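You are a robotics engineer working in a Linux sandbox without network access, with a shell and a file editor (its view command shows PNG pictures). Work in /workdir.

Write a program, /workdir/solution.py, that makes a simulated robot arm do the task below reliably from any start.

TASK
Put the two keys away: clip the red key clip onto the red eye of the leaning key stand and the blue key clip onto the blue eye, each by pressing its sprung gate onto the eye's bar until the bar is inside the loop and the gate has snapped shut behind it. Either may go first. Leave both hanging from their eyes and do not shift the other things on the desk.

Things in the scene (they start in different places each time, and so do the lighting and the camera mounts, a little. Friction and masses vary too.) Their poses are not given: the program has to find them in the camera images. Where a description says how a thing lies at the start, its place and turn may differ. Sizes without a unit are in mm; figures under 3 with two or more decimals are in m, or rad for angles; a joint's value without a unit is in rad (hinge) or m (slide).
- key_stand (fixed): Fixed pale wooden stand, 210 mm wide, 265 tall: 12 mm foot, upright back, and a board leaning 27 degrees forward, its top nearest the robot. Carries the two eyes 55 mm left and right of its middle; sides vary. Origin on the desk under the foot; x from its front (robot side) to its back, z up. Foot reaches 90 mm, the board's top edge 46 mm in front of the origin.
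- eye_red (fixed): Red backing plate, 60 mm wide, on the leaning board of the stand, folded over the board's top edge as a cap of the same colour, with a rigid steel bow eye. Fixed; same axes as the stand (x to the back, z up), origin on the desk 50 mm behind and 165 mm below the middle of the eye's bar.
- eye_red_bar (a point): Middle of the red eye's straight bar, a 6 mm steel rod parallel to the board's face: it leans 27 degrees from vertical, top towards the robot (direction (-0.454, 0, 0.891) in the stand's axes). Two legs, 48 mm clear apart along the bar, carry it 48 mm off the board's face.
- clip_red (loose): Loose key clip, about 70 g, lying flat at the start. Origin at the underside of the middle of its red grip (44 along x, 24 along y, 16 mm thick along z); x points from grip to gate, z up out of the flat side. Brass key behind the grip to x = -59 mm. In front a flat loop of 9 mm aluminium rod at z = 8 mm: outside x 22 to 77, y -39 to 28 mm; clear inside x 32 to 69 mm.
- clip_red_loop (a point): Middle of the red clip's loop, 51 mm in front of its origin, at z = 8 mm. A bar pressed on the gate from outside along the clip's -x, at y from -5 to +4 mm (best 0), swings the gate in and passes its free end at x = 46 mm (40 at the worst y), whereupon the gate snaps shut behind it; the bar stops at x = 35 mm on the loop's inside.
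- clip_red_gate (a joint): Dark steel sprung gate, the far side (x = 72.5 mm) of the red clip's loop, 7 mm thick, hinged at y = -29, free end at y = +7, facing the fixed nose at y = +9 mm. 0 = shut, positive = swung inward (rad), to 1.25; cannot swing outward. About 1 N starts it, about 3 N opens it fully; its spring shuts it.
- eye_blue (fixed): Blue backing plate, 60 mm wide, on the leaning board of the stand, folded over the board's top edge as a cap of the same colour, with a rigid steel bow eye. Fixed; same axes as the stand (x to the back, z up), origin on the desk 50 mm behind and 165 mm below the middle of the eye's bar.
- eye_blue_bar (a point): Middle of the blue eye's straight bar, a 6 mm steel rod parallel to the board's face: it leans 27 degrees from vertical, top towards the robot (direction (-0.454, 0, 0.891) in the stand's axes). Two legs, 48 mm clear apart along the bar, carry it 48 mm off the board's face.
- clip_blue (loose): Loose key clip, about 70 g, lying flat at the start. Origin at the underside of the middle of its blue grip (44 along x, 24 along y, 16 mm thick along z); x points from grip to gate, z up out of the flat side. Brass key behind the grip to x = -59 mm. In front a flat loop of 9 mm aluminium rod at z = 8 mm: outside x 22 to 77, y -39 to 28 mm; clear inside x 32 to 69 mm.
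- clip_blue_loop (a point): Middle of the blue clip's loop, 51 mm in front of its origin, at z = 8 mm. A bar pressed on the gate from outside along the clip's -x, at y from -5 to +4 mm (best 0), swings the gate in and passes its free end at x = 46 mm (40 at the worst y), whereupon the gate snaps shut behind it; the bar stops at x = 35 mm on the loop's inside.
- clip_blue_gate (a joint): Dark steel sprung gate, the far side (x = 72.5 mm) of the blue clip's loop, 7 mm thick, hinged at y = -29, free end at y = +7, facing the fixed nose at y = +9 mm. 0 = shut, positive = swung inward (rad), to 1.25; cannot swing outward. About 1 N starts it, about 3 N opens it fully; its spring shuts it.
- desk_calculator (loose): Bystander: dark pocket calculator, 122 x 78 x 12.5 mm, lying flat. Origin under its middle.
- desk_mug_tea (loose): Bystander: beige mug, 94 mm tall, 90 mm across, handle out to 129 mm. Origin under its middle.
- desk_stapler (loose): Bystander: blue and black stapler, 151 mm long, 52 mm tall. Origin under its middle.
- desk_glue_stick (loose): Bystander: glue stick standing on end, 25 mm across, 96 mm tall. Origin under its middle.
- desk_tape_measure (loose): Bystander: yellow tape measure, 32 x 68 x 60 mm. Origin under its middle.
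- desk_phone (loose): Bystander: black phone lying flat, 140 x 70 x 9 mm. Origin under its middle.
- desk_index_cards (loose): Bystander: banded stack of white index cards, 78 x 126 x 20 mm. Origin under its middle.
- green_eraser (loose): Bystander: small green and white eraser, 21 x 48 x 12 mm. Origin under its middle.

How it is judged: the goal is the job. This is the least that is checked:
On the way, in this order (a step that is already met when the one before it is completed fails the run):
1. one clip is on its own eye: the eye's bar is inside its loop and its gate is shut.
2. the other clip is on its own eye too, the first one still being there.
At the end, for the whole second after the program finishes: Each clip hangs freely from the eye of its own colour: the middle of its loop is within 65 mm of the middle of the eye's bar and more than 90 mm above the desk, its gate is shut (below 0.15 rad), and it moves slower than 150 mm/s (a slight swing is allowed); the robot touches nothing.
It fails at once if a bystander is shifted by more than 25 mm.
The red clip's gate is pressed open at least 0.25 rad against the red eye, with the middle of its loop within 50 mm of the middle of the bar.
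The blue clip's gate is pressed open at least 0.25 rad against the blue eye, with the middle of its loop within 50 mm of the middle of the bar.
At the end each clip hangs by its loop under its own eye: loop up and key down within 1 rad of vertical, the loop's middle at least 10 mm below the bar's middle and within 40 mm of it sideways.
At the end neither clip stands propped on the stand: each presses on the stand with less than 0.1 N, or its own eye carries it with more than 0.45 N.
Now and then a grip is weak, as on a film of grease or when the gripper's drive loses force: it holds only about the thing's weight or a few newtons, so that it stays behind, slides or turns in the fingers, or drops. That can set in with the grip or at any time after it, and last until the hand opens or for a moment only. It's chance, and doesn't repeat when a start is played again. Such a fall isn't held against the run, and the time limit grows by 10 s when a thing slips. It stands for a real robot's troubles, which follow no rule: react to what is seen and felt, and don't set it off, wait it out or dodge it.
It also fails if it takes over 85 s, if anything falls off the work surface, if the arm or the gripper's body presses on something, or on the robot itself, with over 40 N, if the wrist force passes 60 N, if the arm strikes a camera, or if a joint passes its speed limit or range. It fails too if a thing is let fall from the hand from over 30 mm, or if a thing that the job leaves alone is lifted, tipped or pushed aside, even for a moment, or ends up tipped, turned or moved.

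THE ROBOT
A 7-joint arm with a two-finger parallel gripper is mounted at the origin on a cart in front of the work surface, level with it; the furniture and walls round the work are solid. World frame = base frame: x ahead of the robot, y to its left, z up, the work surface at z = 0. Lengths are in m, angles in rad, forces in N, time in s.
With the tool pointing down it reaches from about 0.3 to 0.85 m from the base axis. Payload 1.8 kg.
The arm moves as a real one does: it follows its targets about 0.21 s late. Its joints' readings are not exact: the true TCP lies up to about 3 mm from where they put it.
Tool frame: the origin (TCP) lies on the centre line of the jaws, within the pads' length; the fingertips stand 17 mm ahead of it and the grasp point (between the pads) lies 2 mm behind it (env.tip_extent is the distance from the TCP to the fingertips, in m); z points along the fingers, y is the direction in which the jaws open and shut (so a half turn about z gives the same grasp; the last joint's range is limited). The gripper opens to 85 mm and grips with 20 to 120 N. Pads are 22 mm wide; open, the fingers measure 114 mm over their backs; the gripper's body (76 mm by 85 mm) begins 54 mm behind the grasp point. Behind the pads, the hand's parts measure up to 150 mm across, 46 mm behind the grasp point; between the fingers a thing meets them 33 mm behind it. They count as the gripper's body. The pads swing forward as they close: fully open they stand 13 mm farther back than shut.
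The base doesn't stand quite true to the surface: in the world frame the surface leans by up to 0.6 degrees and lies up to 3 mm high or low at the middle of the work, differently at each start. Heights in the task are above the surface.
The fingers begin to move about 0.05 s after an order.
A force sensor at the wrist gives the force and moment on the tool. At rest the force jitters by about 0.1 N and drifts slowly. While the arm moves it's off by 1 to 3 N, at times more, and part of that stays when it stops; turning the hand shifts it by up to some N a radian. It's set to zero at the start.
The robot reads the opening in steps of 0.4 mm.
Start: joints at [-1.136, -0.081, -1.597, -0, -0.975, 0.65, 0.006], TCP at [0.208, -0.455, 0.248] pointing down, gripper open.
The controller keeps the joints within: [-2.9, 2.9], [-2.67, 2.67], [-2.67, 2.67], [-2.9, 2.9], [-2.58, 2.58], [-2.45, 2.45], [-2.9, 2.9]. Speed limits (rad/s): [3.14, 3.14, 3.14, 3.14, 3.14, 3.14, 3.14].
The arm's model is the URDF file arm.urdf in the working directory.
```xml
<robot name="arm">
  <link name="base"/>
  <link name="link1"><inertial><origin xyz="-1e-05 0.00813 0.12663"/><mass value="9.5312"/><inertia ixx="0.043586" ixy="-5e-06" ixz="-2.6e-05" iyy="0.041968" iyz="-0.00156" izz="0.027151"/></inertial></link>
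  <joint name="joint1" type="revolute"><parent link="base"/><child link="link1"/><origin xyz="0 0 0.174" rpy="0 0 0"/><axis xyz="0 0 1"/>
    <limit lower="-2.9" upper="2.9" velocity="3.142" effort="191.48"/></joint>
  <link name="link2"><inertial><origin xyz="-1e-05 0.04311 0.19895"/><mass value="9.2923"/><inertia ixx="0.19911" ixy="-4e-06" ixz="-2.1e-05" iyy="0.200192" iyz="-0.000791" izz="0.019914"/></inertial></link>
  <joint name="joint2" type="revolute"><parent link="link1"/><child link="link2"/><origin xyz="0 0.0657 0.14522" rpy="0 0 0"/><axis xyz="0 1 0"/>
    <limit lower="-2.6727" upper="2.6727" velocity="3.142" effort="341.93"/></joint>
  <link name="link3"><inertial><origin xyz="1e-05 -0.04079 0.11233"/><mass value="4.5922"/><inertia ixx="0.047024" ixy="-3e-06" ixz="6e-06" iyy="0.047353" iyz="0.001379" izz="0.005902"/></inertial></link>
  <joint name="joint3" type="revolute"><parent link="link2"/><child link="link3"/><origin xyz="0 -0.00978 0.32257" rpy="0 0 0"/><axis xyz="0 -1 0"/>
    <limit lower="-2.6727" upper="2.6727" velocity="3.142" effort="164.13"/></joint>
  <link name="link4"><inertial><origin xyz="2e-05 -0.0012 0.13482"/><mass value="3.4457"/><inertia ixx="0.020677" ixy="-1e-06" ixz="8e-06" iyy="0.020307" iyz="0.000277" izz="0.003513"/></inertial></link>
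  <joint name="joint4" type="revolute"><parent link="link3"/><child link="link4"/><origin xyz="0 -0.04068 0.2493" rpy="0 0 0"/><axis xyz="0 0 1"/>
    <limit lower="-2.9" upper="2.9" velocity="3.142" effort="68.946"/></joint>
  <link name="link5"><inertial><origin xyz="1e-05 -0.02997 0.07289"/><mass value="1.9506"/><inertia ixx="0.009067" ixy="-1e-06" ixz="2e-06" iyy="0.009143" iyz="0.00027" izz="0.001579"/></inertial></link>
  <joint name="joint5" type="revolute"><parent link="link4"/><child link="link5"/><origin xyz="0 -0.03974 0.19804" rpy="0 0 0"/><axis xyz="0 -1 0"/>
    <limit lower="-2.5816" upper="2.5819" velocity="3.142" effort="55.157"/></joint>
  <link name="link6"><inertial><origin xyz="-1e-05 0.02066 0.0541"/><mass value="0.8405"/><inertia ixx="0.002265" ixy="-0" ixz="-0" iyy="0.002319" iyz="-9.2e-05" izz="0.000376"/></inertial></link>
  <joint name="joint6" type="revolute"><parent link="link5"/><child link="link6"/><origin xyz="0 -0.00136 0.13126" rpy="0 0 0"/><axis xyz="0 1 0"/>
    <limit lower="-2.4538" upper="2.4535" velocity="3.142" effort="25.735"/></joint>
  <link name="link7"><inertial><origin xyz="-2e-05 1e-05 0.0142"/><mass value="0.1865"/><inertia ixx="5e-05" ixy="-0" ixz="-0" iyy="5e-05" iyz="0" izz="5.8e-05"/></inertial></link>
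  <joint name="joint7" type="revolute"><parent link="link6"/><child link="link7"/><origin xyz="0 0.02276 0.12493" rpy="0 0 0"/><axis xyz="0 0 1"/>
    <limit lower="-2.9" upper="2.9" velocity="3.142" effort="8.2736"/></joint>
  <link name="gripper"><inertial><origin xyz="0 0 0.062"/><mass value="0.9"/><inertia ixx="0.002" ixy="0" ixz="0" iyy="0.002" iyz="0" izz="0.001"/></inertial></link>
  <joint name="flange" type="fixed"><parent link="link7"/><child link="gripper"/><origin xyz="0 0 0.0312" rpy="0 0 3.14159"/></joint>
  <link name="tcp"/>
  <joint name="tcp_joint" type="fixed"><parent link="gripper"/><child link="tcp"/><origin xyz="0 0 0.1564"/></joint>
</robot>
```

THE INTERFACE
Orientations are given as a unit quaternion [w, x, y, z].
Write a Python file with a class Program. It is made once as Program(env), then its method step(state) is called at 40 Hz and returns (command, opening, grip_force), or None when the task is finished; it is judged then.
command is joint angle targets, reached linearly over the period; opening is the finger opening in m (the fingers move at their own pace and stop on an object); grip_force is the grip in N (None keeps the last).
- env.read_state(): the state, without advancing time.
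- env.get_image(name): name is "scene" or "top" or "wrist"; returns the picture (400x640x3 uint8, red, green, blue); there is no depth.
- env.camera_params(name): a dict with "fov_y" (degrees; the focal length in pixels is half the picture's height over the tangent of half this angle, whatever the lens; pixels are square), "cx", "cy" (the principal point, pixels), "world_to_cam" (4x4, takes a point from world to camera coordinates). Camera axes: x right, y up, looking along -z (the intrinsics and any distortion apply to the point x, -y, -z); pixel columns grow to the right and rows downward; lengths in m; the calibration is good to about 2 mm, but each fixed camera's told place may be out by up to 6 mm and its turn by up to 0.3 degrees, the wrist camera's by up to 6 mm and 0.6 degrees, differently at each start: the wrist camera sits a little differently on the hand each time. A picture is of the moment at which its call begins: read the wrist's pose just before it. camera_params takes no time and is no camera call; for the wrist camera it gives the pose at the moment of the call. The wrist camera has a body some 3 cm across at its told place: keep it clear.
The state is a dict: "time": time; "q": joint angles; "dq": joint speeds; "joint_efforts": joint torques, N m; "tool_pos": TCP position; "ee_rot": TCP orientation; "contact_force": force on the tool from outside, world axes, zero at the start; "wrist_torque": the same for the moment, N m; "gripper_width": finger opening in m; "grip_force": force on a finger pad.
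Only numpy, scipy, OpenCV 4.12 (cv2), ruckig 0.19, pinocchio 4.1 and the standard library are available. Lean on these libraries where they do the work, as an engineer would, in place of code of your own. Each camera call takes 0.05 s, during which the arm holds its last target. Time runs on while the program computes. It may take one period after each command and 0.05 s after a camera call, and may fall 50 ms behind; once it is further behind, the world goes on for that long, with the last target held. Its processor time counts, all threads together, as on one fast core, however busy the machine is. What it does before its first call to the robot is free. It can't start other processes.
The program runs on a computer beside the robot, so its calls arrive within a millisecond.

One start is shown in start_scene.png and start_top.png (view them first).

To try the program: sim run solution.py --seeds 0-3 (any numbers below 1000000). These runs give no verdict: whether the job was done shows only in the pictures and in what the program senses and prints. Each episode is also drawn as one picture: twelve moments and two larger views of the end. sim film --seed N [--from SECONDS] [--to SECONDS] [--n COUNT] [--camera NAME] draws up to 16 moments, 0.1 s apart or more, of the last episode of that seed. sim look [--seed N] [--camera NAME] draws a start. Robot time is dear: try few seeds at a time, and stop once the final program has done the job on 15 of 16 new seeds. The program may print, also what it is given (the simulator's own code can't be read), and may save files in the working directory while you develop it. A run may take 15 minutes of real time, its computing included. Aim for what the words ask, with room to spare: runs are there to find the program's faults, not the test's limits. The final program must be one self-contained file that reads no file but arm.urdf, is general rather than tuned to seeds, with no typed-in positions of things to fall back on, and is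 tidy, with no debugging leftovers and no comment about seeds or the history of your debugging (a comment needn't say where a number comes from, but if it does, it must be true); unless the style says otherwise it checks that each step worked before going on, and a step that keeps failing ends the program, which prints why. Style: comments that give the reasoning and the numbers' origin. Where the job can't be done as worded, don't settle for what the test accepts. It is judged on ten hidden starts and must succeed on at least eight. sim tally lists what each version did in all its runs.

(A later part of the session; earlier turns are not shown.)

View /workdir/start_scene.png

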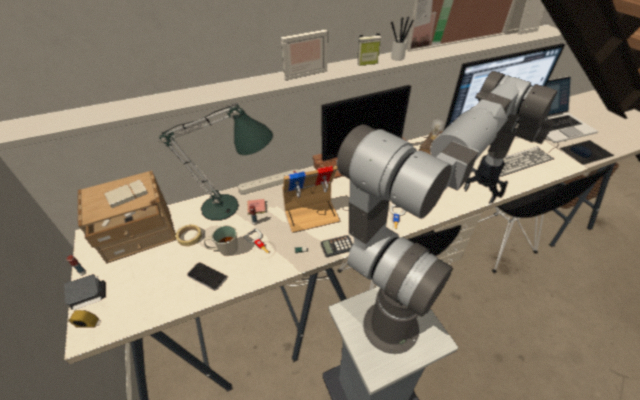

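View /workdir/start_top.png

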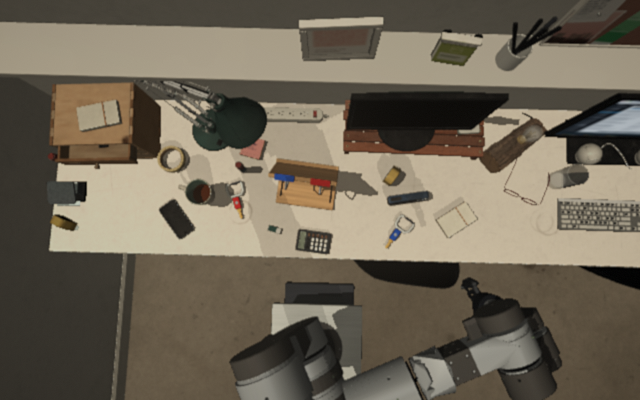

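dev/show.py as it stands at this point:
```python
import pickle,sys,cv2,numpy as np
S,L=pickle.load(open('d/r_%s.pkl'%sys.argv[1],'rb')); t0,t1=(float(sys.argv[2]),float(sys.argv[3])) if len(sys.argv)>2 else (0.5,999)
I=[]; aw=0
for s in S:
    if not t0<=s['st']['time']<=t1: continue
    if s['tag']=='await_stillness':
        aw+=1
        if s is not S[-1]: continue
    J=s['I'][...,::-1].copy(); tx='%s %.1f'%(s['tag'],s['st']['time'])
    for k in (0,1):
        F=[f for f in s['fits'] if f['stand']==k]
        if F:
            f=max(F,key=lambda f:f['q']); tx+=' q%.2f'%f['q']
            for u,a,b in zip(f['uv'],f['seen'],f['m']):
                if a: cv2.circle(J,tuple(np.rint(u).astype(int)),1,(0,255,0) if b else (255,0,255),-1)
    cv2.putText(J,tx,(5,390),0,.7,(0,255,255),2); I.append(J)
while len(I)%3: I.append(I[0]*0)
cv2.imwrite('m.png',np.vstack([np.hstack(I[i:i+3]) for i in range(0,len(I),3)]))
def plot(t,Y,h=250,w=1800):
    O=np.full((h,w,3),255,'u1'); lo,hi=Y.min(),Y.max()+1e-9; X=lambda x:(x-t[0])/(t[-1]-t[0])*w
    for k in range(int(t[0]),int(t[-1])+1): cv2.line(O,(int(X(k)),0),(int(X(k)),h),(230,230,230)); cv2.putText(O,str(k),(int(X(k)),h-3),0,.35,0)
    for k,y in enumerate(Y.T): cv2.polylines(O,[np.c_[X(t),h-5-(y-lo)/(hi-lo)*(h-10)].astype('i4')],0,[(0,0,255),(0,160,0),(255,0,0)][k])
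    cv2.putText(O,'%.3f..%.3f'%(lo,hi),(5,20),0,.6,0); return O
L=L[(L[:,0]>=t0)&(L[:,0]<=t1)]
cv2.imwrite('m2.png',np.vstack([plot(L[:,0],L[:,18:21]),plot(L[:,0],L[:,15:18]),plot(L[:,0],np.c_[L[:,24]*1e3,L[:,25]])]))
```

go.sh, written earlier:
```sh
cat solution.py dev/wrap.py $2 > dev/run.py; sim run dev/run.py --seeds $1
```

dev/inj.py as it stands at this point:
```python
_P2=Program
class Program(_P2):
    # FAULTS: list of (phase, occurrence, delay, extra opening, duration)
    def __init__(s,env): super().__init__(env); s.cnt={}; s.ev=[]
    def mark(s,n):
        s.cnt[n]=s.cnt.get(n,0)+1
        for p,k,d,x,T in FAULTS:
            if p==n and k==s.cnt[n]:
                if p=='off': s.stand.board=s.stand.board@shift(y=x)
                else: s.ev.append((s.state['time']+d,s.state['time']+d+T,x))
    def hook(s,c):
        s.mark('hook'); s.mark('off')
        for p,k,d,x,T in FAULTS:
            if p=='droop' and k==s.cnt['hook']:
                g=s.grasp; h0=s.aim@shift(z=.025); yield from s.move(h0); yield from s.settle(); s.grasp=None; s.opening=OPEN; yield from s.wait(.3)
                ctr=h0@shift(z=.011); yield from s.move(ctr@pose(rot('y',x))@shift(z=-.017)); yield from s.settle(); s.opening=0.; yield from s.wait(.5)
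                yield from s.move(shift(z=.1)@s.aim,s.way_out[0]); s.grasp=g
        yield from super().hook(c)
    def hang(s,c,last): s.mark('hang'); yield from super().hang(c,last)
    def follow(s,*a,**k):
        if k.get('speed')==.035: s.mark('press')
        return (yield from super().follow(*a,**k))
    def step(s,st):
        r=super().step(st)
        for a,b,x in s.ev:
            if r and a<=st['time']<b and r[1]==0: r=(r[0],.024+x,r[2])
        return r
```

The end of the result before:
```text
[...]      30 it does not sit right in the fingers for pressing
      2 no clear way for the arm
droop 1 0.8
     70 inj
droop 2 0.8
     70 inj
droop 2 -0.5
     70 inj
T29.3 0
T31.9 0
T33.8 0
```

```bash
cd /workdir; sed -i 's/h0=s.aim@shift(z=.025); yield from s.move(h0)/h0=s.aim@shift(z=.026); yield from s.move(h0,speed=.05)/; s/ctr=h0@shift(z=.011)/ctr=h0@shift(z=.014)/' dev/inj.py; (cat dev/inj.py; cat <<'E'
    short=0
    def pressing(s,c,x,y=-.0005):
        if x==PRESSED_X and s.cnt.get('hook')==3 and sys._getframe(1).f_code.co_name=='hook' and not s.short: s.short=1; x=.054
        return super().pressing(c,x,y)
FAULTS=[('droop',1,0,.75,0),('hang',2,1.0,.003,.4)]
E
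) > dev/f.py; sh dev/go.sh 6 dev/f.py; python3 dev/show.py 11 8 99
```

View /workdir/m.png

```text
seed 6: ran (62.06 s, 0.06 s of it while the program computed)
  peaks (forces smoothed over 0.04 s; joint_speed as a share of its limit): {'wrist_N': 20.84, 'joint_speed': 0.45}
  printed:
    7.5 stopped {'speed': 0.015, 'ramp': 0.2, 'limit': 3} [-1.5 -0.2  8.6] [488.2 349.4  18.2]
    10.0 pick held [1.3 1.5 8.6] droop -0.0 q0.91 gate True bar [ 102.4 -253.8  126.2] F[-2.1 -0.1 -1.9] grip61
    17.3 hook held [ 3.7  1.3 14.6] droop 43.9 q0.97 gate True bar [58.5 -1.4 65. ] F[-1.7  0.  -1.6] grip60
    17.3 s, red clip: it does not sit right in the fingers for pressing
    23.7 stopped {'speed': 0.04, 'ramp': 0.3, 'limit': 10} [-9.6  1.6 18.7] [477.8 356.2  26.8]
    28.5 stopped {'speed': 0.015, 'ramp': 0.2, 'limit': 3} [-0.8  0.6  7.5] [487.5 350.   18.2]
    30.9 pick held [1.3 1.5 8.7] droop 0.2 q0.97 gate True bar [ 106.2 -252.5  127.1] F[-1.6 -0.2 -1.3] grip61
    33.5 hook held [1.4 1.5 8.5] droop -0.0 q0.99 gate True bar [90.  -0.1  0.1] F[-1.1 -0.4 -0.9] grip61
    35.5 hook held [1.4 1.5 8.5] droop -0.0 q0.98 gate True bar [39.  -0.7  0. ] F[-1.5 -0.1 -1.7] grip61
         stand True [ 1.6 -0.3  0.1] q0.93 n30
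    38.6 hang held [1.4 1.5 8.6] droop 0.0 q1.00 gate True bar [57.   5.1 13.5] F[-1.2 -0.3 -1.5] grip61
         stand True [1.4 1.  1.1] q0.94 n88
    47.5 stopped {'speed': 0.015, 'ramp': 0.2, 'limit': 3} [-1.5  0.2  9.3] [ 416.2 -334.4   17.5]
    49.9 pick held [2.4 1.5 8.4] droop 0.1 q0.90 gate True bar [ 89.4 315.9 126.2] F[-1.9  0.3 -1.7] grip61
    52.1 hook held [2.5 1.5 8.1] droop 0.3 q0.99 gate True bar [89.8 -0.6  0.7] F[-1.5 -0.1 -0.9] grip61
    54.4 hook held [2.6 1.5 8.2] droop 0.3 q0.92 gate False bar [52.6  0.9 -0.6] F[ 1.6 -4.4  0.1] grip61
         stand True [-0.7  0.7 -0.1] q0.87 n30
    55.3 hook held [2.5 1.5 8.3] droop 0.3 q0.98 gate True bar [37.5  0.2  0.2] F[-1.4 -0.6 -1.2] grip61
         stand True [ 0.2 -0.1 -0. ] q0.97 n31
    56.9 s, blue clip: it dropped from the fingers, but it is hooked and should be hanging
    Both clips hang on their eyes at 60.7 s.
    saved r_11
seed 6 drawn, picture: /workdir/pics/film_16_6.png
1 run
```

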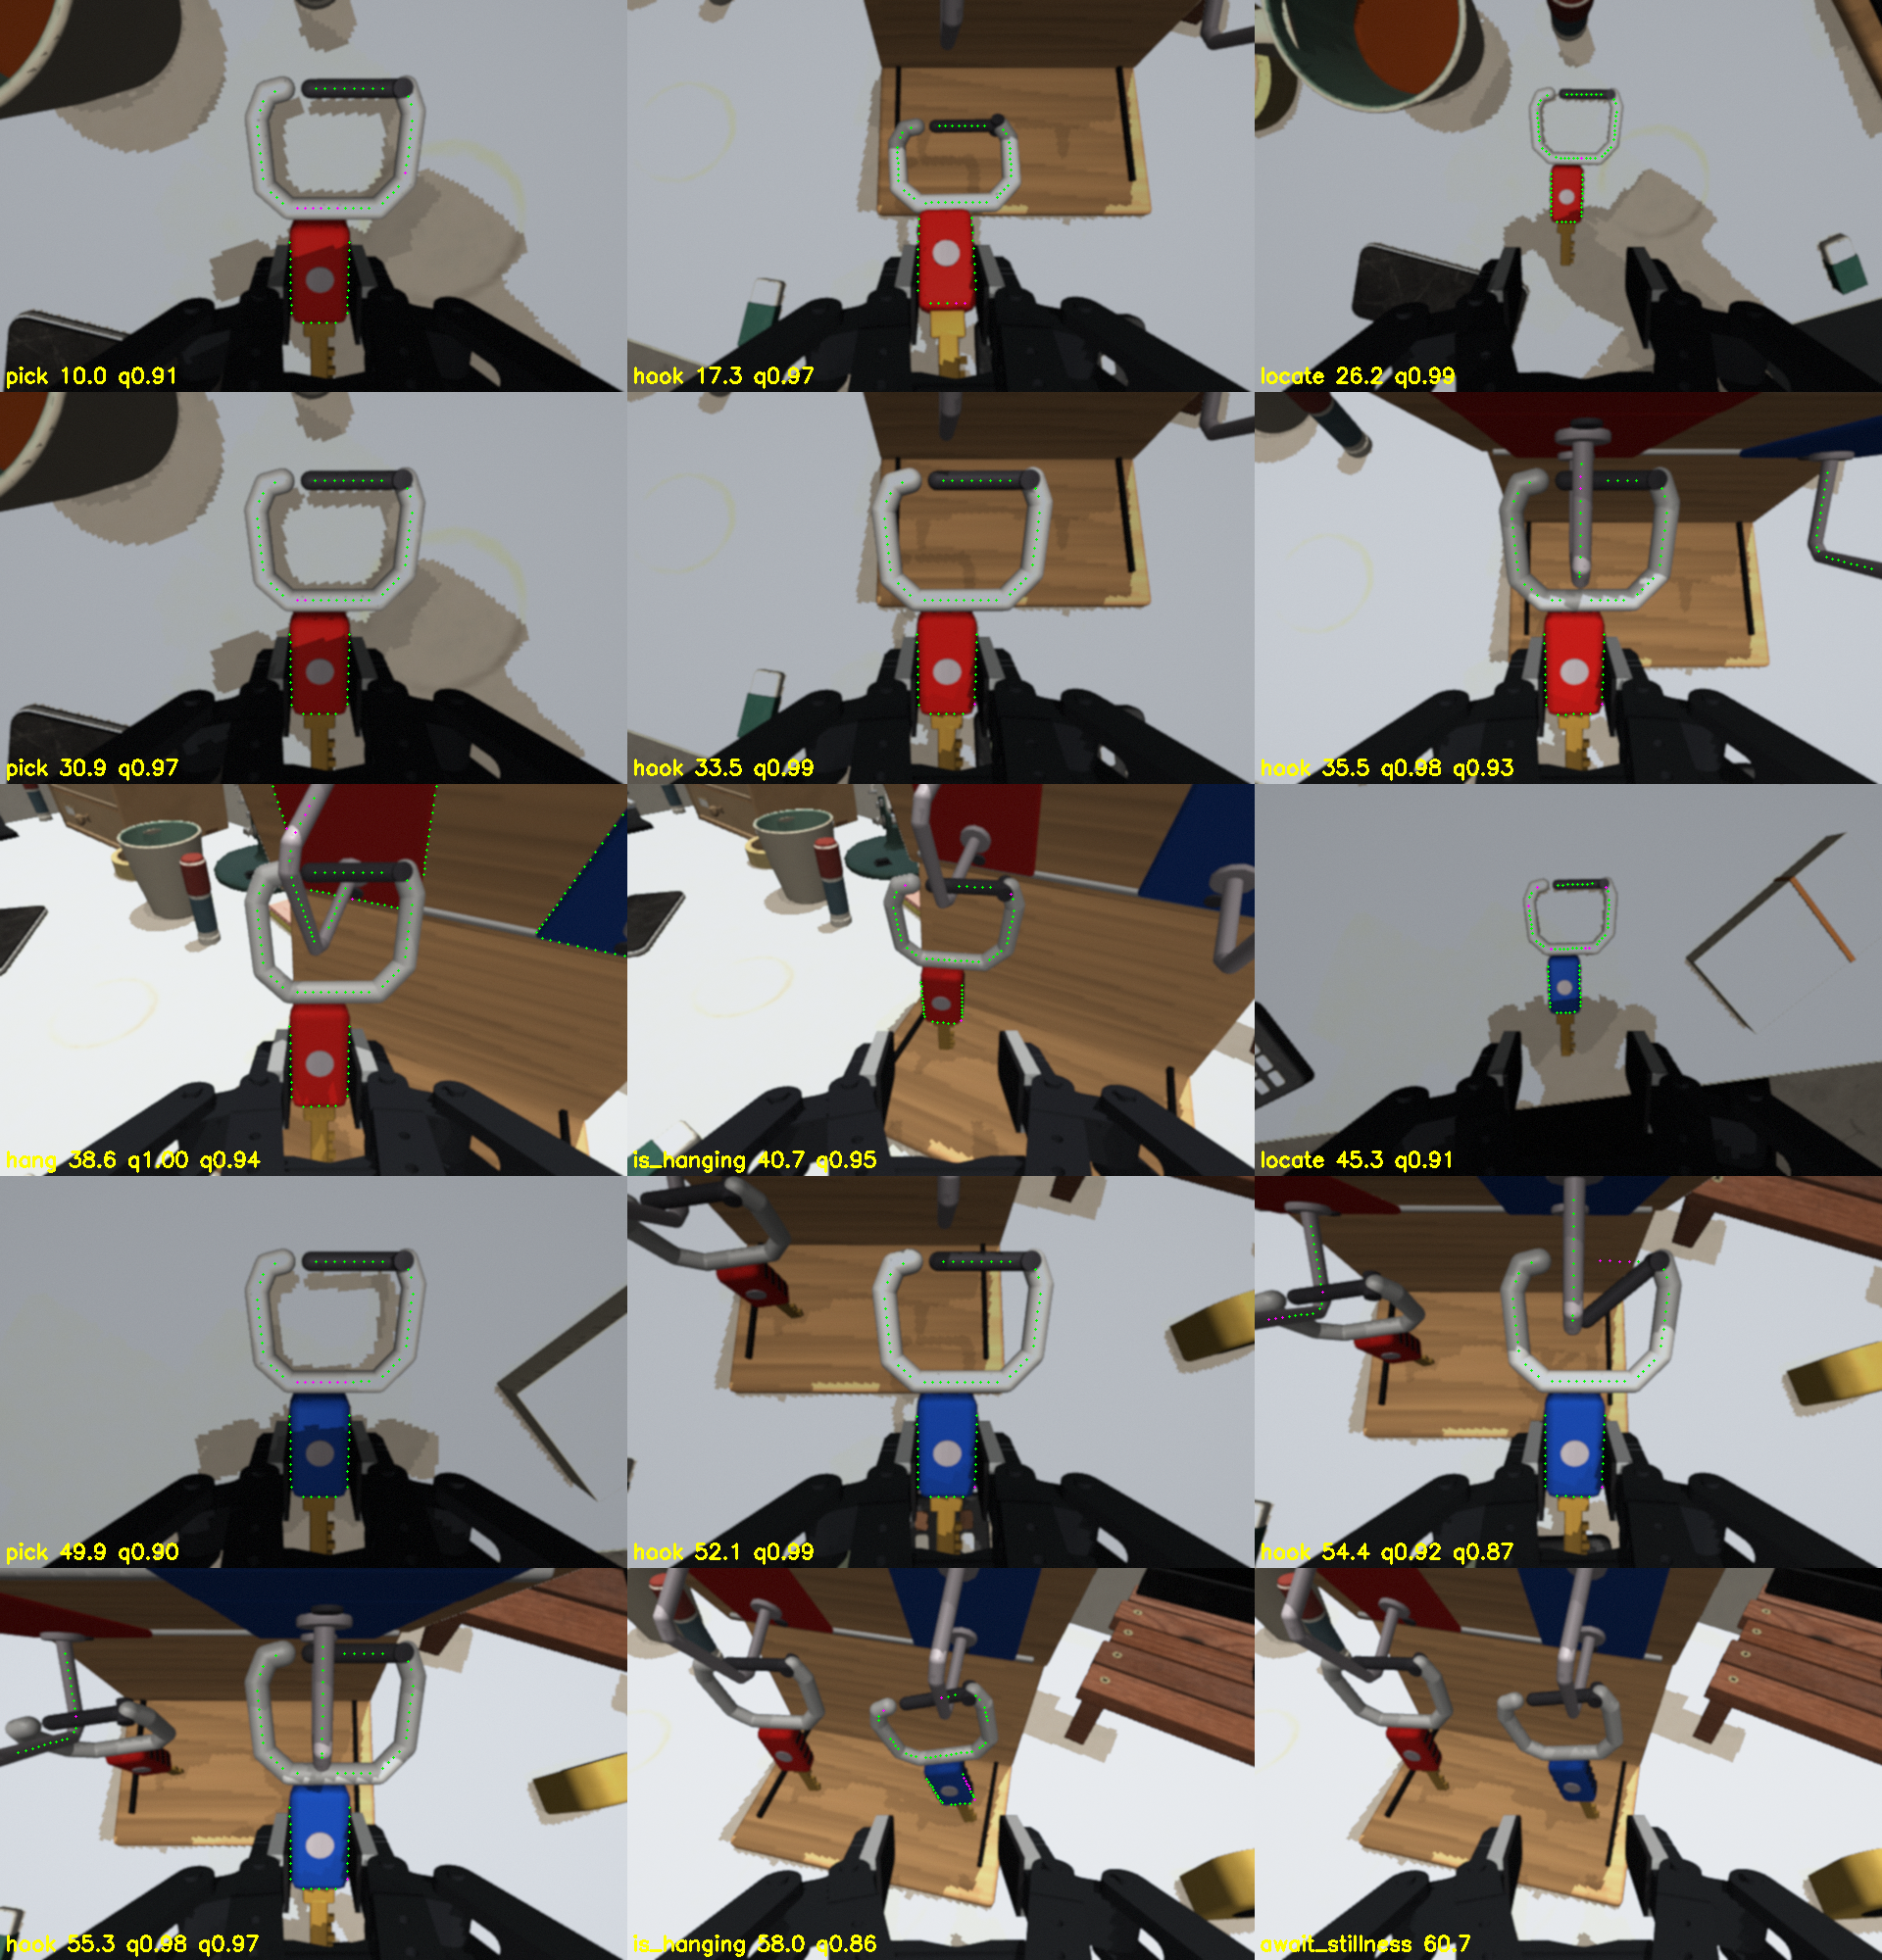

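```bash
cd /workdir; sed -n 1,562p solution.py
```

```bash
cd /workdir; awk 'length>100{print NR": "$0}' solution.py; sed -n '/def locate/,/def departure/p' solution.py
```

```text
"""Clip the red and the blue key clip onto the eyes of the leaning key stand.

The top camera gives rough places. The wrist camera gives exact ones, by fitting
outline models of the stand and of a clip to its pictures. The clip in the hand and
the eye are measured by that one camera, so its mounting error (up to 6 mm) drops out
of their relative position, which has to be right to about 4 mm.

For each clip: take it from above with the camera over the loop, lean the hand to match
the board, press the gate onto the bar until it snaps shut, swing the key down until the
clip nearly hangs, lower it into the eye's bottom corner and let go. Each step is checked.
A clip that has shifted too far in the fingers is laid down and taken again; one that has
dropped is searched for and taken again.

Frames (lengths in m, except where multiplied by MM):
  stand  on the desk under the foot; x to the back, z up.
  board  midway between the two bars; x into the board, z up along the bars.
  clip   middle of the grip; x to the gate, z out of whichever flat side is uppermost.
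  hand   the TCP; z along the fingers, x towards the camera.
"""
from collections import deque, namedtuple
from itertools import islice, product

import cv2
import numpy as np
import pinocchio as pin
from scipy.ndimage import convolve1d, gaussian_filter1d

MM = 1e-3
PERIOD = 1 / 40
COLOURS = ("red", "blue")
inv, norm = np.linalg.inv, np.linalg.norm


class Failure(Exception):
    """The job cannot go on; the program ends and prints why."""


class Setback(Exception):
    """This try at a clip has failed; another may work."""


# ---------------------------------------------------------------------- geometry

def rot(axis, angle):
    return pin.exp3(angle * np.eye(3)["xyz".index(axis)])


def pose(rotation=np.eye(3), position=(0, 0, 0)):
    matrix = np.eye(4)
    matrix[:3, :3], matrix[:3, 3] = rotation, position
    return matrix


def shift(x=0.0, y=0.0, z=0.0):
    return pose(position=(x, y, z))


def apply(matrix, points):
    return np.asarray(points) @ matrix[:3, :3].T + matrix[:3, 3]


def carried(matrix, balls):
    """Balls, as rows of (x, y, z, radius), moved by a pose."""
    return np.c_[apply(matrix, balls[:, :3]), balls[:, 3]]


def wrap(angle):
    return (angle + np.pi) % (2 * np.pi) - np.pi


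def azimuth(vector):
    return np.arctan2(vector[1], vector[0])


def hand_rotation(heading, pitch=0.0):
    """Fingers down, camera towards `heading`, then the fingers raised that way by `pitch`."""
    return rot("z", heading) @ rot("y", -pitch) @ rot("x", np.pi)


def placed(rotation, hand_point, world_point):
    """The hand pose with this rotation that puts a point of the hand on a world point."""
    return pose(rotation, world_point - rotation @ hand_point)


# From the task description.
LEAN = np.radians(27)
BOARD_IN_STAND = pose(rot("y", -LEAN), (-50 * MM, 0, 165 * MM))
EYE_Y = 55 * MM
LEG_Z = 27 * MM             # 48 mm clear between legs of 6 mm rod
GATE_X = 72.5 * MM
GRIP_HALF_THICKNESS = 8 * MM
TIP_Z = 17 * MM

# Measured by fitting wrist pictures, in mm: the caps and plates in the board frame,
# and the corners of the loop's centre line in the clip frame, from nose to hinge.
CAP_FRONT, CAP_BACK, CAP_TOP, PLATE_BOTTOM, CHAMFER = 45, 64, 75.6, -52, 5.3
LOOP_CORNERS = [(72.5, 13.2), (70.9, 19.3), (62.3, 23.5), (36, 21.5), (27, 12),
                (27, -23), (38, -33), (64.2, -34.5), (72.5, -30.8)]
CAPS_IN_BOARD = np.array([(CAP_FRONT + CAP_BACK) / 2, 0, CAP_TOP]) * MM


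# ------------------------------------------------------------------------ vision

# In recorded pictures, right clip poses matched over 0.83 of their samples and wrong ones
# mostly under 0.65. The stand scores lower, as hanging clips hide parts of it.
GOOD_FIT, SURE_FIT, GOOD_STAND_FIT = 0.7, 0.85, 0.62

Blob = namedtuple("Blob", "centre axis length width strength")
Fit = namedtuple("Fit", "pose quality seen matched outline")


class View:
    """One picture with its camera model. Colours are kept as logarithms, in which a
    shadow changes only the brightness and leaves the two tints alone."""

    def __init__(self, image, params, white=None):
        self.to_camera = np.diag([1.0, -1, -1, 1]) @ np.asarray(params["world_to_cam"])
        self.origin = inv(self.to_camera)[:3, 3]
        self.size = np.array(image.shape[1::-1])
        self.focal = image.shape[0] / 2 / np.tan(np.radians(params["fov_y"]) / 2)
        self.principal = np.array([params["cx"], params["cy"]])
        if white is None:   # the pale desk is the brightest quarter of a top picture
            pixels = image[::4, ::4].reshape(-1, 3)
            brightness = pixels.sum(1)
            white = np.median(pixels[brightness >= np.percentile(brightness, 75)], axis=0)
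        self.white = white
        balanced = image.astype(np.float32) * (white.mean() / white).astype(np.float32)
        # The offset keeps the noise in near-black pixels from looking like colour.
        r, g, b = cv2.split(np.log(cv2.GaussianBlur(balanced, (0, 0), 0.7) + 16))
        # r - 2g + b is high for red but not for wood, brass or tea, which lack blue.
        self.tint = {"red": r - 2 * g + b, "blue": b - r}
        self.features = cv2.merge([(r + g + b) / 3, 1.5 * (b - r), r - 2 * g + b])

    def project(self, points):
        """Pixels and depths of world points."""
        local = apply(self.to_camera, points)
        depth = np.maximum(local[..., 2], 0.01)
        return self.principal + self.focal * local[..., :2] / depth[..., None], depth

    def on_plane(self, pixels, plane):
        """Where the pixels' rays meet the x-y plane of a frame, in that frame."""
        camera = inv(self.to_camera @ plane)
        rays = np.c_[(pixels - self.principal) / self.focal, np.ones(len(pixels))]
        rays = rays @ camera[:3, :3].T
        return camera[:2, 3] - rays[:, :2] * camera[2, 3] / rays[:, 2:]

    def blobs(self, colour, plane, length, width):
        """Patches of a colour that are about this big if they lie in `plane`, best first.
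        Glare and shade change a patch's tint, so several thresholds are tried."""
        found = []
        for threshold in (0.25, 0.4, 0.6, 0.85):
            mask = (self.tint[colour] > threshold).astype(np.uint8)
            for contour in cv2.findContours(mask, cv2.RETR_EXTERNAL, cv2.CHAIN_APPROX_NONE)[0]:
                if len(contour) < 14:
                    continue
                corner, extent = np.split(np.array(cv2.boundingRect(contour)), 2)
                filled = np.zeros(extent[::-1], np.uint8)
                cv2.fillPoly(filled, [contour - corner], 1)     # takes in the grip's rivet
                pixels = np.argwhere(filled)[:, ::-1] + corner
                points = self.on_plane(pixels, plane)
                variances, axes = np.linalg.eigh(np.cov(points.T))
                sides = np.sqrt(12 * np.maximum(variances, 1e-9))[::-1]
                misfit = np.abs(np.log(sides / (length, width)))
                if misfit[0] < 0.4 and misfit[1] < 0.6:
                    strength = np.median(self.tint[colour][pixels[:, 1], pixels[:, 0]])
                    blob = Blob(points.mean(0), axes[:, 1], *sides, strength)
                    found.append((misfit[0] + misfit[1] / 2 - strength / 2, blob))
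        distinct = []
        for _, blob in sorted(found, key=lambda item: item[0]):
            if all(norm(blob.centre - other.centre) > width for other in distinct):
                distinct.append(blob)
        return distinct


class Outline:
    """Sample points along a thing's rods and edges. Each line is (name, from, to, radius,
    facing), in mm. An edge has radius 0 and shows only from the side it is facing."""

    def __init__(self, lines):
        rows = []
        for name, start, end, radius, facing in lines:
            start, span = np.array(start, float), np.subtract(end, start)
            count = max(1, int(norm(span) / 3.5))
            for fraction in (np.arange(count) + 1) / (count + 1):
                rows.append((name, (start + fraction * span) * MM, span / norm(span),
                             radius * MM, facing or (0, 0, 0)))
        self.names, self.points, self.tangents, self.radii, self.facing = map(np.array, zip(*rows))

    def balls(self, where):
        """The rods as rows of (x, y, z, radius), for hiding what lies behind them."""
        rods = self.radii > 0
        return np.c_[apply(where, self.points[rods]), self.radii[rods]]


def clip_outline(side):
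    """side is 1 for a clip the right way up, -1 for one that has turned over in a fall."""
    corners = [(x, side * y, 0) for x, y in LOOP_CORNERS]
    lines = [("loop", a, b, 4.5, None) for a, b in zip(corners, corners[1:])]
    lines.append(("gate", (GATE_X / MM, side * 5, 0), (GATE_X / MM, side * -26, 0), 3.5, None))
    # The grip's edges are rounded, so its outline lies a little inside its box.
    lines += [("grip", (-19, y, 7.5), (19, y, 7.5), 0, None) for y in (-11.5, 11.5)]
    lines.append(("grip", (-20.5, -10, 7), (-20.5, 10, 7), 0, None))
    return Outline(lines)


def stand_outline():
    lines, up, front, leg = [], (0, 0, 1), (-1, 0, 0), LEG_Z / MM
    for y in (EYE_Y / MM, -EYE_Y / MM):
        bow = [(39, y, leg), (CHAMFER, y, leg), (0, y, leg - CHAMFER),
               (0, y, CHAMFER - leg), (CHAMFER, y, -leg), (39, y, -leg)]
        lines += [("eye", a, b, 3, None) for a, b in zip(bow, bow[1:])]
        left, right = y + 30, y - 30
        for x in (CAP_FRONT, CAP_BACK):
            lines.append(("cap", (x, left, CAP_TOP), (x, right, CAP_TOP), 0, up))
        for edge in (left, right):
            lines.append(("cap", (CAP_FRONT, edge, CAP_TOP), (CAP_BACK, edge, CAP_TOP), 0, up))
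            lines.append(("plate", (CAP_FRONT, edge, PLATE_BOTTOM), (CAP_FRONT, edge, 40), 0, front))
        lines.append(("plate", (CAP_FRONT, left, PLATE_BOTTOM), (CAP_FRONT, right, PLATE_BOTTOM),
                      0, front))
    return Outline(lines)


CLIP_OUTLINES = {side: clip_outline(side) for side in (1, -1)}
STAND_OUTLINE = stand_outline()
TRIAL_STEPS = np.vstack([np.zeros(6), np.random.default_rng(0).standard_normal((1500, 6))])


def visible_samples(view, outline, where, occluders):
    points = apply(where, outline.points)
    pixels, depth = view.project(points)
    half = view.focal * outline.radii / depth
    sight = apply(inv(where), view.origin) - outline.points
    sight /= norm(sight, axis=1, keepdims=True)
    seen = (pixels > half[:, None] + 3).all(1) & (pixels < view.size - half[:, None] - 4).all(1)
    seen &= np.abs((sight * outline.tangents).sum(1)) < 0.95     # not end on
    seen &= ~outline.facing.any(1) | ((sight * outline.facing).sum(1) > 0.25)
    balls = np.vstack([outline.balls(where), *occluders])
    centres, ball_depth = view.project(balls[:, :3])
    overlap = (norm(pixels[:, None] - centres, axis=2)
               < half[:, None] + view.focal * balls[:, 3] / ball_depth + 1)
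    # 10 mm nearer, so that a rod is not hidden by its own next samples.
    return seen & ~(overlap & (ball_depth < depth[:, None] - 10 * MM)).any(1)


def edge_profiles(view, outline, where, seen, reach_for):
    """Edge strength across each sample, and the pixels it moves that way per step of the
    pose. A rod scores only where both of its sides show, which a shadow's edge does not."""
    local = outline.points[seen]
    pixels, depth = view.project(apply(where, local))
    along = view.project(apply(where, local + MM * outline.tangents[seen]))[0] - pixels
    along /= norm(along, axis=1, keepdims=True)
    across = along[:, ::-1] * (1, -1)
    slant = ((pixels - view.principal) * across).sum(1) / view.focal
    scale = view.focal / depth
    gradient = (scale[:, None] * np.c_[across, -slant]) @ (view.to_camera @ where)[:3, :3]
    jacobian = np.c_[gradient, np.cross(local, gradient)]

    reach = reach_for(jacobian)
    offsets = np.arange(-reach - 1, reach + 2)
    half = scale * outline.radii[seen] * np.hypot(1, slant)
    sides = []
    for sign in (-1, 1):
        line = pixels[:, None] + (offsets + sign * half[:, None])[..., None] * across[:, None]
        values = sum(cv2.remap(view.features, (line + step * along[:, None]).astype(np.float32),
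                               None, cv2.INTER_LINEAR, borderMode=cv2.BORDER_REPLICATE)
                     for step in (-2, 0, 2)) / 3
        sides.append(norm(values[:, 2:] - values[:, :-2], axis=2))
    return np.sqrt(sides[0] * sides[1]), jacobian, reach


def fit_outline(view, outline, guess, spread, occluders=()):
    """Fit a pose to the picture. `spread` is the guess's uncertainty along and about its own
    axes. Trial poses first vote on where the edges are, which gets past shadows and clutter;
    robust least squares then finishes. Quality is the share of samples found on an edge."""
    where, spread = guess, np.asarray(spread)
    seen = visible_samples(view, outline, where, occluders)
    if seen.sum() < 8:
        return Fit(guess, 0.0, seen, seen & False, outline)
    rows = np.arange(seen.sum())

    def moved(step):
        return where @ pose(pin.exp3(step[3:]), step[:3])

    for shrink in (1, 0.4, 0.15):
        steps = TRIAL_STEPS * spread * shrink
        strength, jacobian, reach = edge_profiles(
            view, outline, where, seen,
            lambda j: int(np.clip(3 * norm(j * spread * shrink, axis=1).mean(), 4, 45)))
        votes = gaussian_filter1d(strength / (strength + 0.15), reach / 14, axis=1)
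        columns = np.clip(np.rint(steps @ jacobian.T) + reach, 0, 2 * reach).astype(int)
        score = votes[rows, columns].mean(1) - 0.002 * shrink * (TRIAL_STEPS ** 2).sum(1)
        where = moved(steps[score.argmax()])

    for _ in range(3):
        strength, jacobian, reach = edge_profiles(view, outline, where, seen, lambda j: 4)
        nearness = np.exp(-0.5 * (np.arange(1 - reach, reach) / 3) ** 2)
        peak = (strength[:, 1:-1] * nearness).argmax(1) + 1
        before, at, after = (strength[rows, peak + k] for k in (-1, 0, 1))
        offset = peak - reach + np.clip(
            (before - after) / np.minimum(2 * (before - 2 * at + after), -1e-6), -1, 1)
        found = at > 0.1        # weaker edges are mostly wood grain and noise
        change = inv(guess) @ where
        drift, step = np.r_[change[:3, 3], pin.log3(change[:3, :3])], np.zeros(6)
        for _ in range(3):
            weighted = jacobian.T * found / (1 + (offset - jacobian @ step) ** 2)
            step = np.linalg.solve(weighted @ jacobian + np.diag(spread ** -2.0),
                                   weighted @ offset - drift / spread ** 2)
        where = moved(step)
    matched = seen.copy()
    matched[seen] = found & (np.abs(offset - jacobian @ step) < 1.2)
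    return Fit(where, matched.sum() / seen.sum(), seen, matched, outline)


def find_caps(view):
    """A rough board pose from the pair of coloured caps, and the y of the red eye."""
    caps_in_stand = apply(BOARD_IN_STAND, CAPS_IN_BOARD)
    plane = shift(z=caps_in_stand[2])
    best, least = None, np.inf
    for red, blue in product(*(view.blobs(c, plane, 60 * MM, 19 * MM) for c in COLOURS)):
        gap = norm(red.centre - blue.centre)
        line = (red.centre - blue.centre) / gap
        misfit = abs(np.log(gap / (2 * EYE_Y))) + 2 - abs(line @ red.axis) - abs(line @ blue.axis)
        if misfit < min(least, 0.25):
            best, least = (red, blue, gap, line), misfit
    if best is None:
        return None
    red, blue, gap, line = best
    middle = np.r_[(red.centre + blue.centre) / 2, caps_in_stand[2]]
    if view.origin[2] < 0.6:    # from close by, the caps' spacing tells their distance best
        middle = view.origin + (middle - view.origin) * 2 * EYE_Y / gap
    red_side = np.sign(np.array([-middle[1], middle[0]]) @ line)    # the front faces the robot
    stand = placed(rot("z", azimuth(red_side * line) - np.pi / 2), caps_in_stand, middle)
    return stand @ BOARD_IN_STAND, red_side * EYE_Y


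def find_grip(view, colour, board):
    """A rough pose of a lying clip from a distant camera: its grip, and which end is brass."""
    plane = shift(z=2 * GRIP_HALF_THICKNESS)
    plates = view.project(apply(board, [CAPS_IN_BOARD + (0, y, 0) for y in (EYE_Y, -EYE_Y)]))[0]
    for blob in view.blobs(colour, plane, 44 * MM, 24 * MM):
        centre, axis = np.r_[blob.centre, GRIP_HALF_THICKNESS], np.r_[blob.axis, 0]
        on_cap = norm(view.on_plane(plates, plane) - blob.centre, axis=1).min() < 25 * MM
        if on_cap or not 0.25 < norm(centre) < 0.8:
            continue
        reaches = np.linspace(30, 52, 6)[:, None] * MM * axis
        ends = view.project(centre + np.array([reaches, -reaches]))[0].astype(np.float32)
        blueness = cv2.remap(view.tint["blue"], ends, None, cv2.INTER_LINEAR).mean(1)
        if abs(blueness[0] - blueness[1]) > 0.12:
            return pose(rot("z", azimuth(axis * np.sign(blueness[0] - blueness[1]))), centre)
    return None


def find_clip(view, colour, planes, spread, within, directions=(1,), sides=(1, -1), occluders=()):
    """The best fit, or None, of a clip that lies about in one of the given frames' x-y
    planes, `within` some distance of its origin."""
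    best = None
    for plane in planes:
        grips = view.blobs(colour, plane @ shift(z=6 * MM), 46 * MM, 24 * MM)
        for blob in [grip for grip in grips if norm(grip.centre) < within][:3]:
            for direction, side in product(directions, sides):
                axis = blob.axis * direction * np.copysign(1, blob.axis[0])
                guess = plane @ pose(rot("z", azimuth(axis)), (*blob.centre, 0))
                fit = fit_outline(view, CLIP_OUTLINES[side], guess, spread, occluders)
                if fit.seen.mean() > 0.6 and fit.quality > (best.quality if best else GOOD_FIT):
                    best = fit
        if best and best.quality > SURE_FIT:
            break
    return best


def gate_is_shut(fit):
    gate = fit.seen & (fit.outline.names == "gate")
    return gate.sum() >= 2 and fit.matched[gate].mean() >= 0.6


def uncertainty(x, y, z, about_x, about_y, about_z):
    """A spread for fit_outline from mm and degrees."""
    return np.r_[np.array([x, y, z]) * MM, np.radians([about_x, about_y, about_z])]


# ---------------------------------------------------------------------- planning

# Balls (x, y, z, radius) in mm. The hand's are from the task's figures; the camera's
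# is at its told place, 15 mm in radius plus the 6 mm it may be out.
HAND_BALLS = MM * np.array(
    [(71, 0, -125, 22)] + [(0, 0, z, 45) for z in (-95, -130, -170, -210, -250, -290)]
    + [(0, side * y, z, radius) for side in (1, -1)
       for y, z, radius in ((28, 2, 12), (35, -25, 16), (52, -52, 20), (25, -70, 28))])
CLIP_BALLS = MM * np.array([(x, y, 0, 8) for x in (30, 50, 70) for y in (-32, 0, 32)]
                           + [(-52, 0, 0, 8)])
# The arm's housings by joint, sized from the start pictures: those that the wrist
# could run into when it comes close to the base, and the wrist's own.
BASE_BALLS = {1: [(0, 0, z, 85) for z in (-120, -40, 40)],
              2: [(0, y, 0, 95) for y in (-130, -70, -10, 50)]
              + [(0, 45, z, 60) for z in (100, 160, 220, 280)]}
WRIST_BALLS = {5: [(0, y, 0, 62) for y in (-40, 20, 85)],
               6: [(0, y, 0, 55) for y in (-50, 0, 50)]
               + [(0, 23, z, 45) for z in (70, 140, 210)],
               7: [(-71, 0, 63, 22)]}       # the camera
# The fixed furniture at the back overhangs the desk. By the two fixed cameras' pictures the
# nearest piece, the lamp's shade, comes to about x = 0.61 at z = 0.38 and falls back below
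# that. This is the arm's limit of reach up there.
OVERHANG_X, OVERHANG_Z = 0.595, 0.34
WRIST_LENGTH = 0.3125       # joint 6 to the TCP, from the URDF
JOINT_LIMITS = np.array([2.9, 2.67, 2.67, 2.9, 2.58, 2.45, 2.9]) - 0.05

Path = namedtuple("Path", "joints positions")


def between(start, goal, vias=()):
    """Hand poses from start to goal through the via points, at most 12 mm and 0.05 rad apart.
    Headings are taken relative to the arm's reach, so that joint 7 stays off its stops."""
    def heading(hand):
        reach = azimuth(hand[:3, 3])
        return reach + wrap(azimuth(hand[:3, 1]) + np.pi / 2 - reach)

    turn = heading(goal) - heading(start)
    tilt = pin.log3(start[:3, :3].T @ rot("z", -turn) @ goal[:3, :3])
    corners = np.array([start[:3, 3], *vias, goal[:3, 3]])
    along = np.r_[0, np.cumsum(norm(np.diff(corners, axis=0), axis=1) + 1e-9)]
    count = 1 + int(max(along[-1] / 0.012, (abs(turn) + norm(tilt)) / 0.05))
    fractions = np.arange(1, count + 1) / count
    positions = np.transpose([np.interp(fractions * along[-1], along, c) for c in corners.T])
    return [pose(rot("z", f * turn) @ start[:3, :3] @ pin.exp3(f * tilt), position)
            for f, position in zip(fractions, positions)]


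def through(*hands):
    return [hand for a, b in zip(hands, hands[1:]) for hand in between(a, b)]


class Arm:
    def __init__(self):
        self.model = pin.buildModelFromUrdf("arm.urdf")
        self.data = self.model.createData()
        self.tcp = self.model.getFrameId("tcp")

    def hand(self, q):
        pin.framesForwardKinematics(self.model, self.data, q)
        return self.data.oMf[self.tcp].homogeneous

    @staticmethod
    def bend(hand):
        """Joints 5 and 6 are parallel, so their sum is the arm's spare freedom. With the
        wrist near the base, a deep bend there keeps the elbow from folding to its stop; far
        out, a shallow one keeps joint 5 behind the hand, away from the desk's tall things."""
        wrist = hand[:3, 3] - WRIST_LENGTH * hand[:3, 2]
        return np.interp(norm(wrist[:2]), (0.25, 0.5), (-1.9, -0.5))

    def solve(self, hand, bend, q):
        goal, q = pin.SE3(hand), q.copy()
        for _ in range(12):
            jacobian = pin.computeFrameJacobian(self.model, self.data, q, self.tcp, pin.LOCAL)
            pin.framesForwardKinematics(self.model, self.data, q)
            error = np.r_[pin.log6(self.data.oMf[self.tcp].actInv(goal)).vector, bend - q[4] - q[5]]
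            if np.abs(error).max() < 2e-5:
                return q
            jacobian = np.vstack([jacobian, (0, 0, 0, 0, 1, 1, 0)])
            step = np.linalg.solve(jacobian.T @ jacobian + 1e-7 * np.eye(7), jacobian.T @ error)
            q += step / max(1, np.abs(step).max() / 0.3)
        return None

    def balls(self, group):
        return np.vstack([carried(self.data.oMi[joint].homogeneous, MM * np.array(balls))
                          for joint, balls in group.items()])

    def is_clear(self, q):
        """The wrist is 25 mm off the shoulder, and short of the overhanging furniture."""
        pin.forwardKinematics(self.model, self.data, q)
        base, wrist = self.balls(BASE_BALLS), self.balls(WRIST_BALLS)
        gaps = norm(base[:, None, :3] - wrist[:, :3], axis=2) - base[:, 3:] - wrist[:, 3]
        x, _, z, radius = wrist.T
        return gaps.min() > 0.025 and not ((x + radius > OVERHANG_X) & (z + radius > OVERHANG_Z)).any()

    def path(self, q, hands):
        """Joint path through the hand poses, or None if it meets a joint's limit, a
        singularity (seen as a jump), the furniture or the arm itself."""
        start = self.hand(q)
        surplus = q[4] + q[5] - self.bend(start)
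        joints = [q]
        for index, hand in enumerate(hands, 1):
            q = self.solve(hand, self.bend(hand) + surplus * (1 - index / len(hands)), q)
            if q is None or np.abs(q - joints[-1]).max() > 0.4 or (np.abs(q) > JOINT_LIMITS).any():
                return None
            if index % 3 == len(hands) % 3 and not self.is_clear(q):
                return None
            joints.append(q)
        return Path(np.array(joints), np.array([hand[:3, 3] for hand in [start, *hands]]))


class Stand:
    """The key stand's measured pose, and the hand's way round it."""

    def __init__(self, board, red_y):
        self.board = board
        self.eye_y = {"red": red_y, "blue": -red_y}
        self.hung = set()

    @property
    def frame(self):
        return self.board @ inv(BOARD_IN_STAND)

    @property
    def yaw(self):
        return azimuth(self.board[:3, 0])

    def eye(self, colour, x=0.0, z=0.0):
        """A point in the plane of an eye, from the middle of its bar along the board's axes."""
        return apply(self.board, (x, self.eye_y[colour], z))

    def clearance(self, hands, balls):
        """Least distance from the balls, carried through the hand poses, to the stand."""
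        frame = self.frame
        boxes = [(frame, (25, -105, 0), (48, 105, 150)),                    # upright back
                 (self.board, (CAP_FRONT, -105, -70), (CAP_BACK, 105, CAP_TOP))]
        for colour, y in self.eye_y.items():
            y = y / MM
            boxes.append((self.board, (-3, y - 3, -30), (CAP_FRONT, y + 3, 30)))
            if colour in self.hung:                                         # loop, grip and key
                boxes += [(frame, (-50, y - 42, 95), (-20, y + 42, 155)),
                          (frame, (-47, y - 25, 15), (-23, y + 25, 95))]
        hands = np.array(hands)
        centres = balls[:, :3] @ hands[:, :3, :3].transpose(0, 2, 1) + hands[:, None, :3, 3]
        gaps = []
        for where, low, high in boxes:
            local = apply(inv(where), centres)
            outside = local - np.clip(local, MM * np.array(low), MM * np.array(high))
            gaps.append((norm(outside, axis=2) - balls[:, 3]).min())
        return min(gaps)

    def routes(self, start, goal, balls):
        """Ways from start to goal that clear the stand, shortest first: straight, or along
        a lane in front of it. Going over the top would make any drop a long one."""
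        frame = self.frame
        ends = apply(inv(frame), [start[:3, 3], goal[:3, 3]])
        options = [ends[:0]]
        for lane, corner in product((-0.13, -0.15, -0.17, -0.2), (0.08, 0.13, 0.2, 0.3)):
            options.append(np.clip(ends, (-1, -corner, 0), (lane, corner, 1)))
        options.sort(key=lambda vias: norm(np.diff([ends[0], *vias, ends[1]], axis=0), axis=1).sum())
        margin = min(0.025, self.clearance([start, goal], balls) - 2 * MM)
        for vias in options:
            hands = between(start, goal, apply(frame, vias))
            if self.clearance(hands, balls) >= margin:
                yield hands


# --------------------------------------------------------------------- behaviour

OPEN = 44 * MM              # 10 mm spare each side of the grip, yet a narrow hand
GRIP_FORCE = 60
SPEED, JOINT_SPEED = 0.35, 1.4  # m/s and rad/s; the latter is under half the joints' limit
HOVER = 125 * MM            # keeps fingertips and clip above the tallest bystander (96 mm)
LIFT = 30 * MM              # enough to take the fingers clear of a lying clip
LOW = 75 * MM               # the TCP is below this only to pick up or lay down
PAD_RETREAT = 2.6 * MM      # the pads' arc at OPEN, estimated from its 13 mm when fully open
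LEAD = 0.1                  # s; logged moves show a lag of 0.12 s on top of a delay of 0.08 s
STANDOFF_X = GATE_X + 17 * MM   # the bar's place in the clip frame, 10 mm short of touching
PRESSED_X = 39 * MM         # past the gate's end (46 mm), short of the loop's inside (35 mm)
MAX_DROOP = 0.4             # a clip turned this far in the fingers still passes between the legs
TRIES = 5
```

```text
217:             lines.append(("plate", (CAP_FRONT, edge, PLATE_BOTTOM), (CAP_FRONT, edge, 40), 0, front))
473:         return gaps.min() > 0.025 and not ((x + radius > OVERHANG_X) & (z + radius > OVERHANG_Z)).any()
539:         options.sort(key=lambda vias: norm(np.diff([ends[0], *vias, ends[1]], axis=0), axis=1).sum())
702:                 if not (yield from self.follow(path, speed=pace * SPEED, joint_speed=pace * JOINT_SPEED)):
817:             flat = [pose(rot("z", heading), (*guess[:2, 3], z)) for z in (GRIP_HALF_THICKNESS, 20 * MM)]
857:             hand = placed(rotation, (0, 0, TIP_Z + corner + 1.5 * MM - GRIP_HALF_THICKNESS), clip[:3, 3])
897:         spots = [self.first_place[c] @ shift(x) for x in (0, -0.05) for c in (colour, *self.stand.hung)]
899:         for turn, spot, leans in product((0, 0.4, -0.4, 0.8, -0.8), spots, ((-0.3, 0.62), (-0.15, 0.5))):
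927:         return placed(hand_rotation(self.stand.yaw, LEAN), apply(self.held, (bar_x, self.side * bar_y, 0)),
987:             if self.stand.clearance(hands, HAND_BALLS) > 3 * MM and self.arm.path(self.target, hands):
1062:                 fit = find_clip(view, colour, [plane], uncertainty(3, 2, 6, 10, 8, 3), within=40 * MM,
1063:                                 sides=(self.side,), occluders=[STAND_OUTLINE.balls(self.stand.board)])
    def locate(self, colour):
        """Measure a lying clip from close by, starting from where it is thought to be."""
        for _ in range(4):
            guess = self.place[colour]
            heading = azimuth(guess[:3, 0])
            turns = [(heading, 0), (heading, 0.12), (heading, 0.25),
                     (self.stand.yaw, 0.25), (self.stand.yaw, LEAN),
                     (self.stand.yaw + 0.5, 0.65), (self.stand.yaw - 0.5, 0.65)]
            yield from self.travel(
                [placed(hand_rotation(h, pitch), (-back, 0, (HOVER + 0.01) / np.cos(pitch)),
                        guess[:3, 3])]
                for (h, pitch), back in product(turns, (0, -0.04)))
            view, _ = self.look()
            # It may be on the desk or, after a fall, partly on something about 12 mm thick.
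            flat = [pose(rot("z", heading), (*guess[:2, 3], z)) for z in (GRIP_HALF_THICKNESS, 20 * MM)]
            tilt = 1 if colour not in self.first_place else 4
            fit = find_clip(view, colour, flat, uncertainty(2, 2, 5, tilt, tilt, 3), 0.3, (1, -1))
            if fit is None:
                yield from self.search(colour)
                continue
            self.place[colour] = fit.pose
            self.side = 1 if fit.outline is CLIP_OUTLINES[1] else -1
            if norm(fit.pose[:2, 3] - guess[:2, 3]) < 60 * MM:     # else too oblique a view
                self.first_place.setdefault(colour, fit.pose)
                return
        raise Failure(f"the wrist camera cannot make out the {colour} clip")

    def search(self, colour):
        """Get the arm out of the fixed cameras' way and look for a lost clip with them."""
        yield from self.travel([[self.home]])
        for camera in ("top", "scene"):
            found = find_grip(self.look(camera)[0], colour, self.stand.board)
            if found is not None:
                self.place[colour] = found
                return
        raise Failure(f"no camera shows the {colour} clip")

    @staticmethod
    def above(hand, back=0.0):
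        """The pose HOVER higher from which the fingers slide straight on to `hand`."""
        return hand @ shift(-back, 0, HOVER / hand[2, 2])

    def pick(self, colour):
        yield from self.locate(colour)
        clip = self.place[colour]
        # For pressing, the camera must be over the loop and the hand square to it, or leaning
        # a little to clear the furniture. A clip that has fallen under the board may need
        # more lean, or a reversed or rolled hand; it is then moved and taken again.
        options = []
        for roll, lean, turn, back in product((0, 0.25, -0.25), (0, 0.1, 0.2, 0.3, 0.5, 0.75),
                                              (0, np.pi), (0, 0.045)):
            rotation = hand_rotation(azimuth(clip[:3, 0]) + turn, lean) @ rot("x", roll)
            # The closed fingertips' lowest corner stops 1.5 mm above the clip's underside.
            corner = 11 * MM * np.tan(lean) + 18 * MM * np.tan(abs(roll))
            hand = placed(rotation, (0, 0, TIP_Z + corner + 1.5 * MM - GRIP_HALF_THICKNESS), clip[:3, 3])
            options.append(((roll != 0, turn > 0 or lean > MAX_DROOP), hand, back))
        options.sort(key=lambda option: option[0])
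        # The camera's error leaves the height unsure by some 8 mm, so stop short by that
        # much and feel for the desk, which the open fingers meet 4 mm beyond the grasp.
        short, beyond = shift(z=-8 * MM), shift(z=14 * MM)
        index = yield from self.travel(
            ([self.above(hand, back), hand @ shift(z=-LIFT), hand @ short, hand @ beyond]
             for _, hand, back in options), unrun=1)
        _, hand, back = options[index]
        self.way_out = [self.above(hand, back)]
        if not (yield from self.move(hand @ beyond, speed=0.015, ramp=0.2, limit=3)):
            hand = self.aim @ shift(z=-PAD_RETREAT - 2 * MM)
            yield from self.move(hand, speed=0.05, ramp=0.15, limit=30)
        yield from self.settle()
        hand = self.aim
        self.opening = 0.0
        yield from self.wait(0.5)
        # Closing squares the clip to the pads, leaving only its turn about their normal.
        seen = inv(hand) @ clip
        length, across = seen[:3, 0] * (1, 0, 1), np.array([0, np.sign(seen[1, 1]), 0])
        length /= norm(length)
        self.grasp = self.held = pose(np.c_[length, across, np.cross(length, across)], seen[:3, 3])
        if abs(self.state["gripper_width"] - 24 * MM) > 4 * MM:
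            yield from self.release()
            raise Setback("the fingers did not close on the grip")

        # A first check just off the desk, where a slip does no harm.
        yield from self.move(hand @ shift(z=-LIFT), ramp=0.35, limit=30)
        yield from self.settle()
        if self.state["grip_force"] < GRIP_FORCE / 4:
            raise Setback("the fingers hardly press on it")
        if not self.see_held_clip(colour, *self.look()):
            raise Setback("it did not come up properly with the hand")
        self.check_hold(colour)

    def lay_down(self, colour):
        """Put the held clip back on ground known to be free: where a clip lay at first.
        The hand leans so that a drooping clip comes down nearly level, as far as it can
        without folding the wrist or bringing the camera down among the bystanders."""
        spots = [self.first_place[c] @ shift(x) for x in (0, -0.05) for c in (colour, *self.stand.hung)]
        options, places = [], []
        for turn, spot, leans in product((0, 0.4, -0.4, 0.8, -0.8), spots, ((-0.3, 0.62), (-0.15, 0.5))):
            places.append(spot @ pose(rot("z", turn)))
            hand = places[-1] @ inv(self.held)
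            lean = np.arcsin(hand[2, 0])
            hand = hand @ pose(rot("y", np.clip(lean, *leans) - lean))
            # The last 60 mm are felt for, in case the clip has drooped some more.
            above = shift(z=HOVER) @ hand
            options.append([above, shift(z=60 * MM) @ hand, hand, above])
        index = yield from self.travel(options, self.departure(), unrun=2)
        *_, hand, above = options[index]
        self.place[colour] = places[index]
        self.way_out = [above]
        yield from self.move(hand, speed=0.04, ramp=0.3, limit=10)
        if self.aim[2, 3] - hand[2, 3] > 25 * MM:
            self.see_held_clip(colour, *self.look())
            raise Setback("it touched down too soon to be let go")
        yield from self.release()
        yield from self.move(above, limit=30)

    def departure(self):
```

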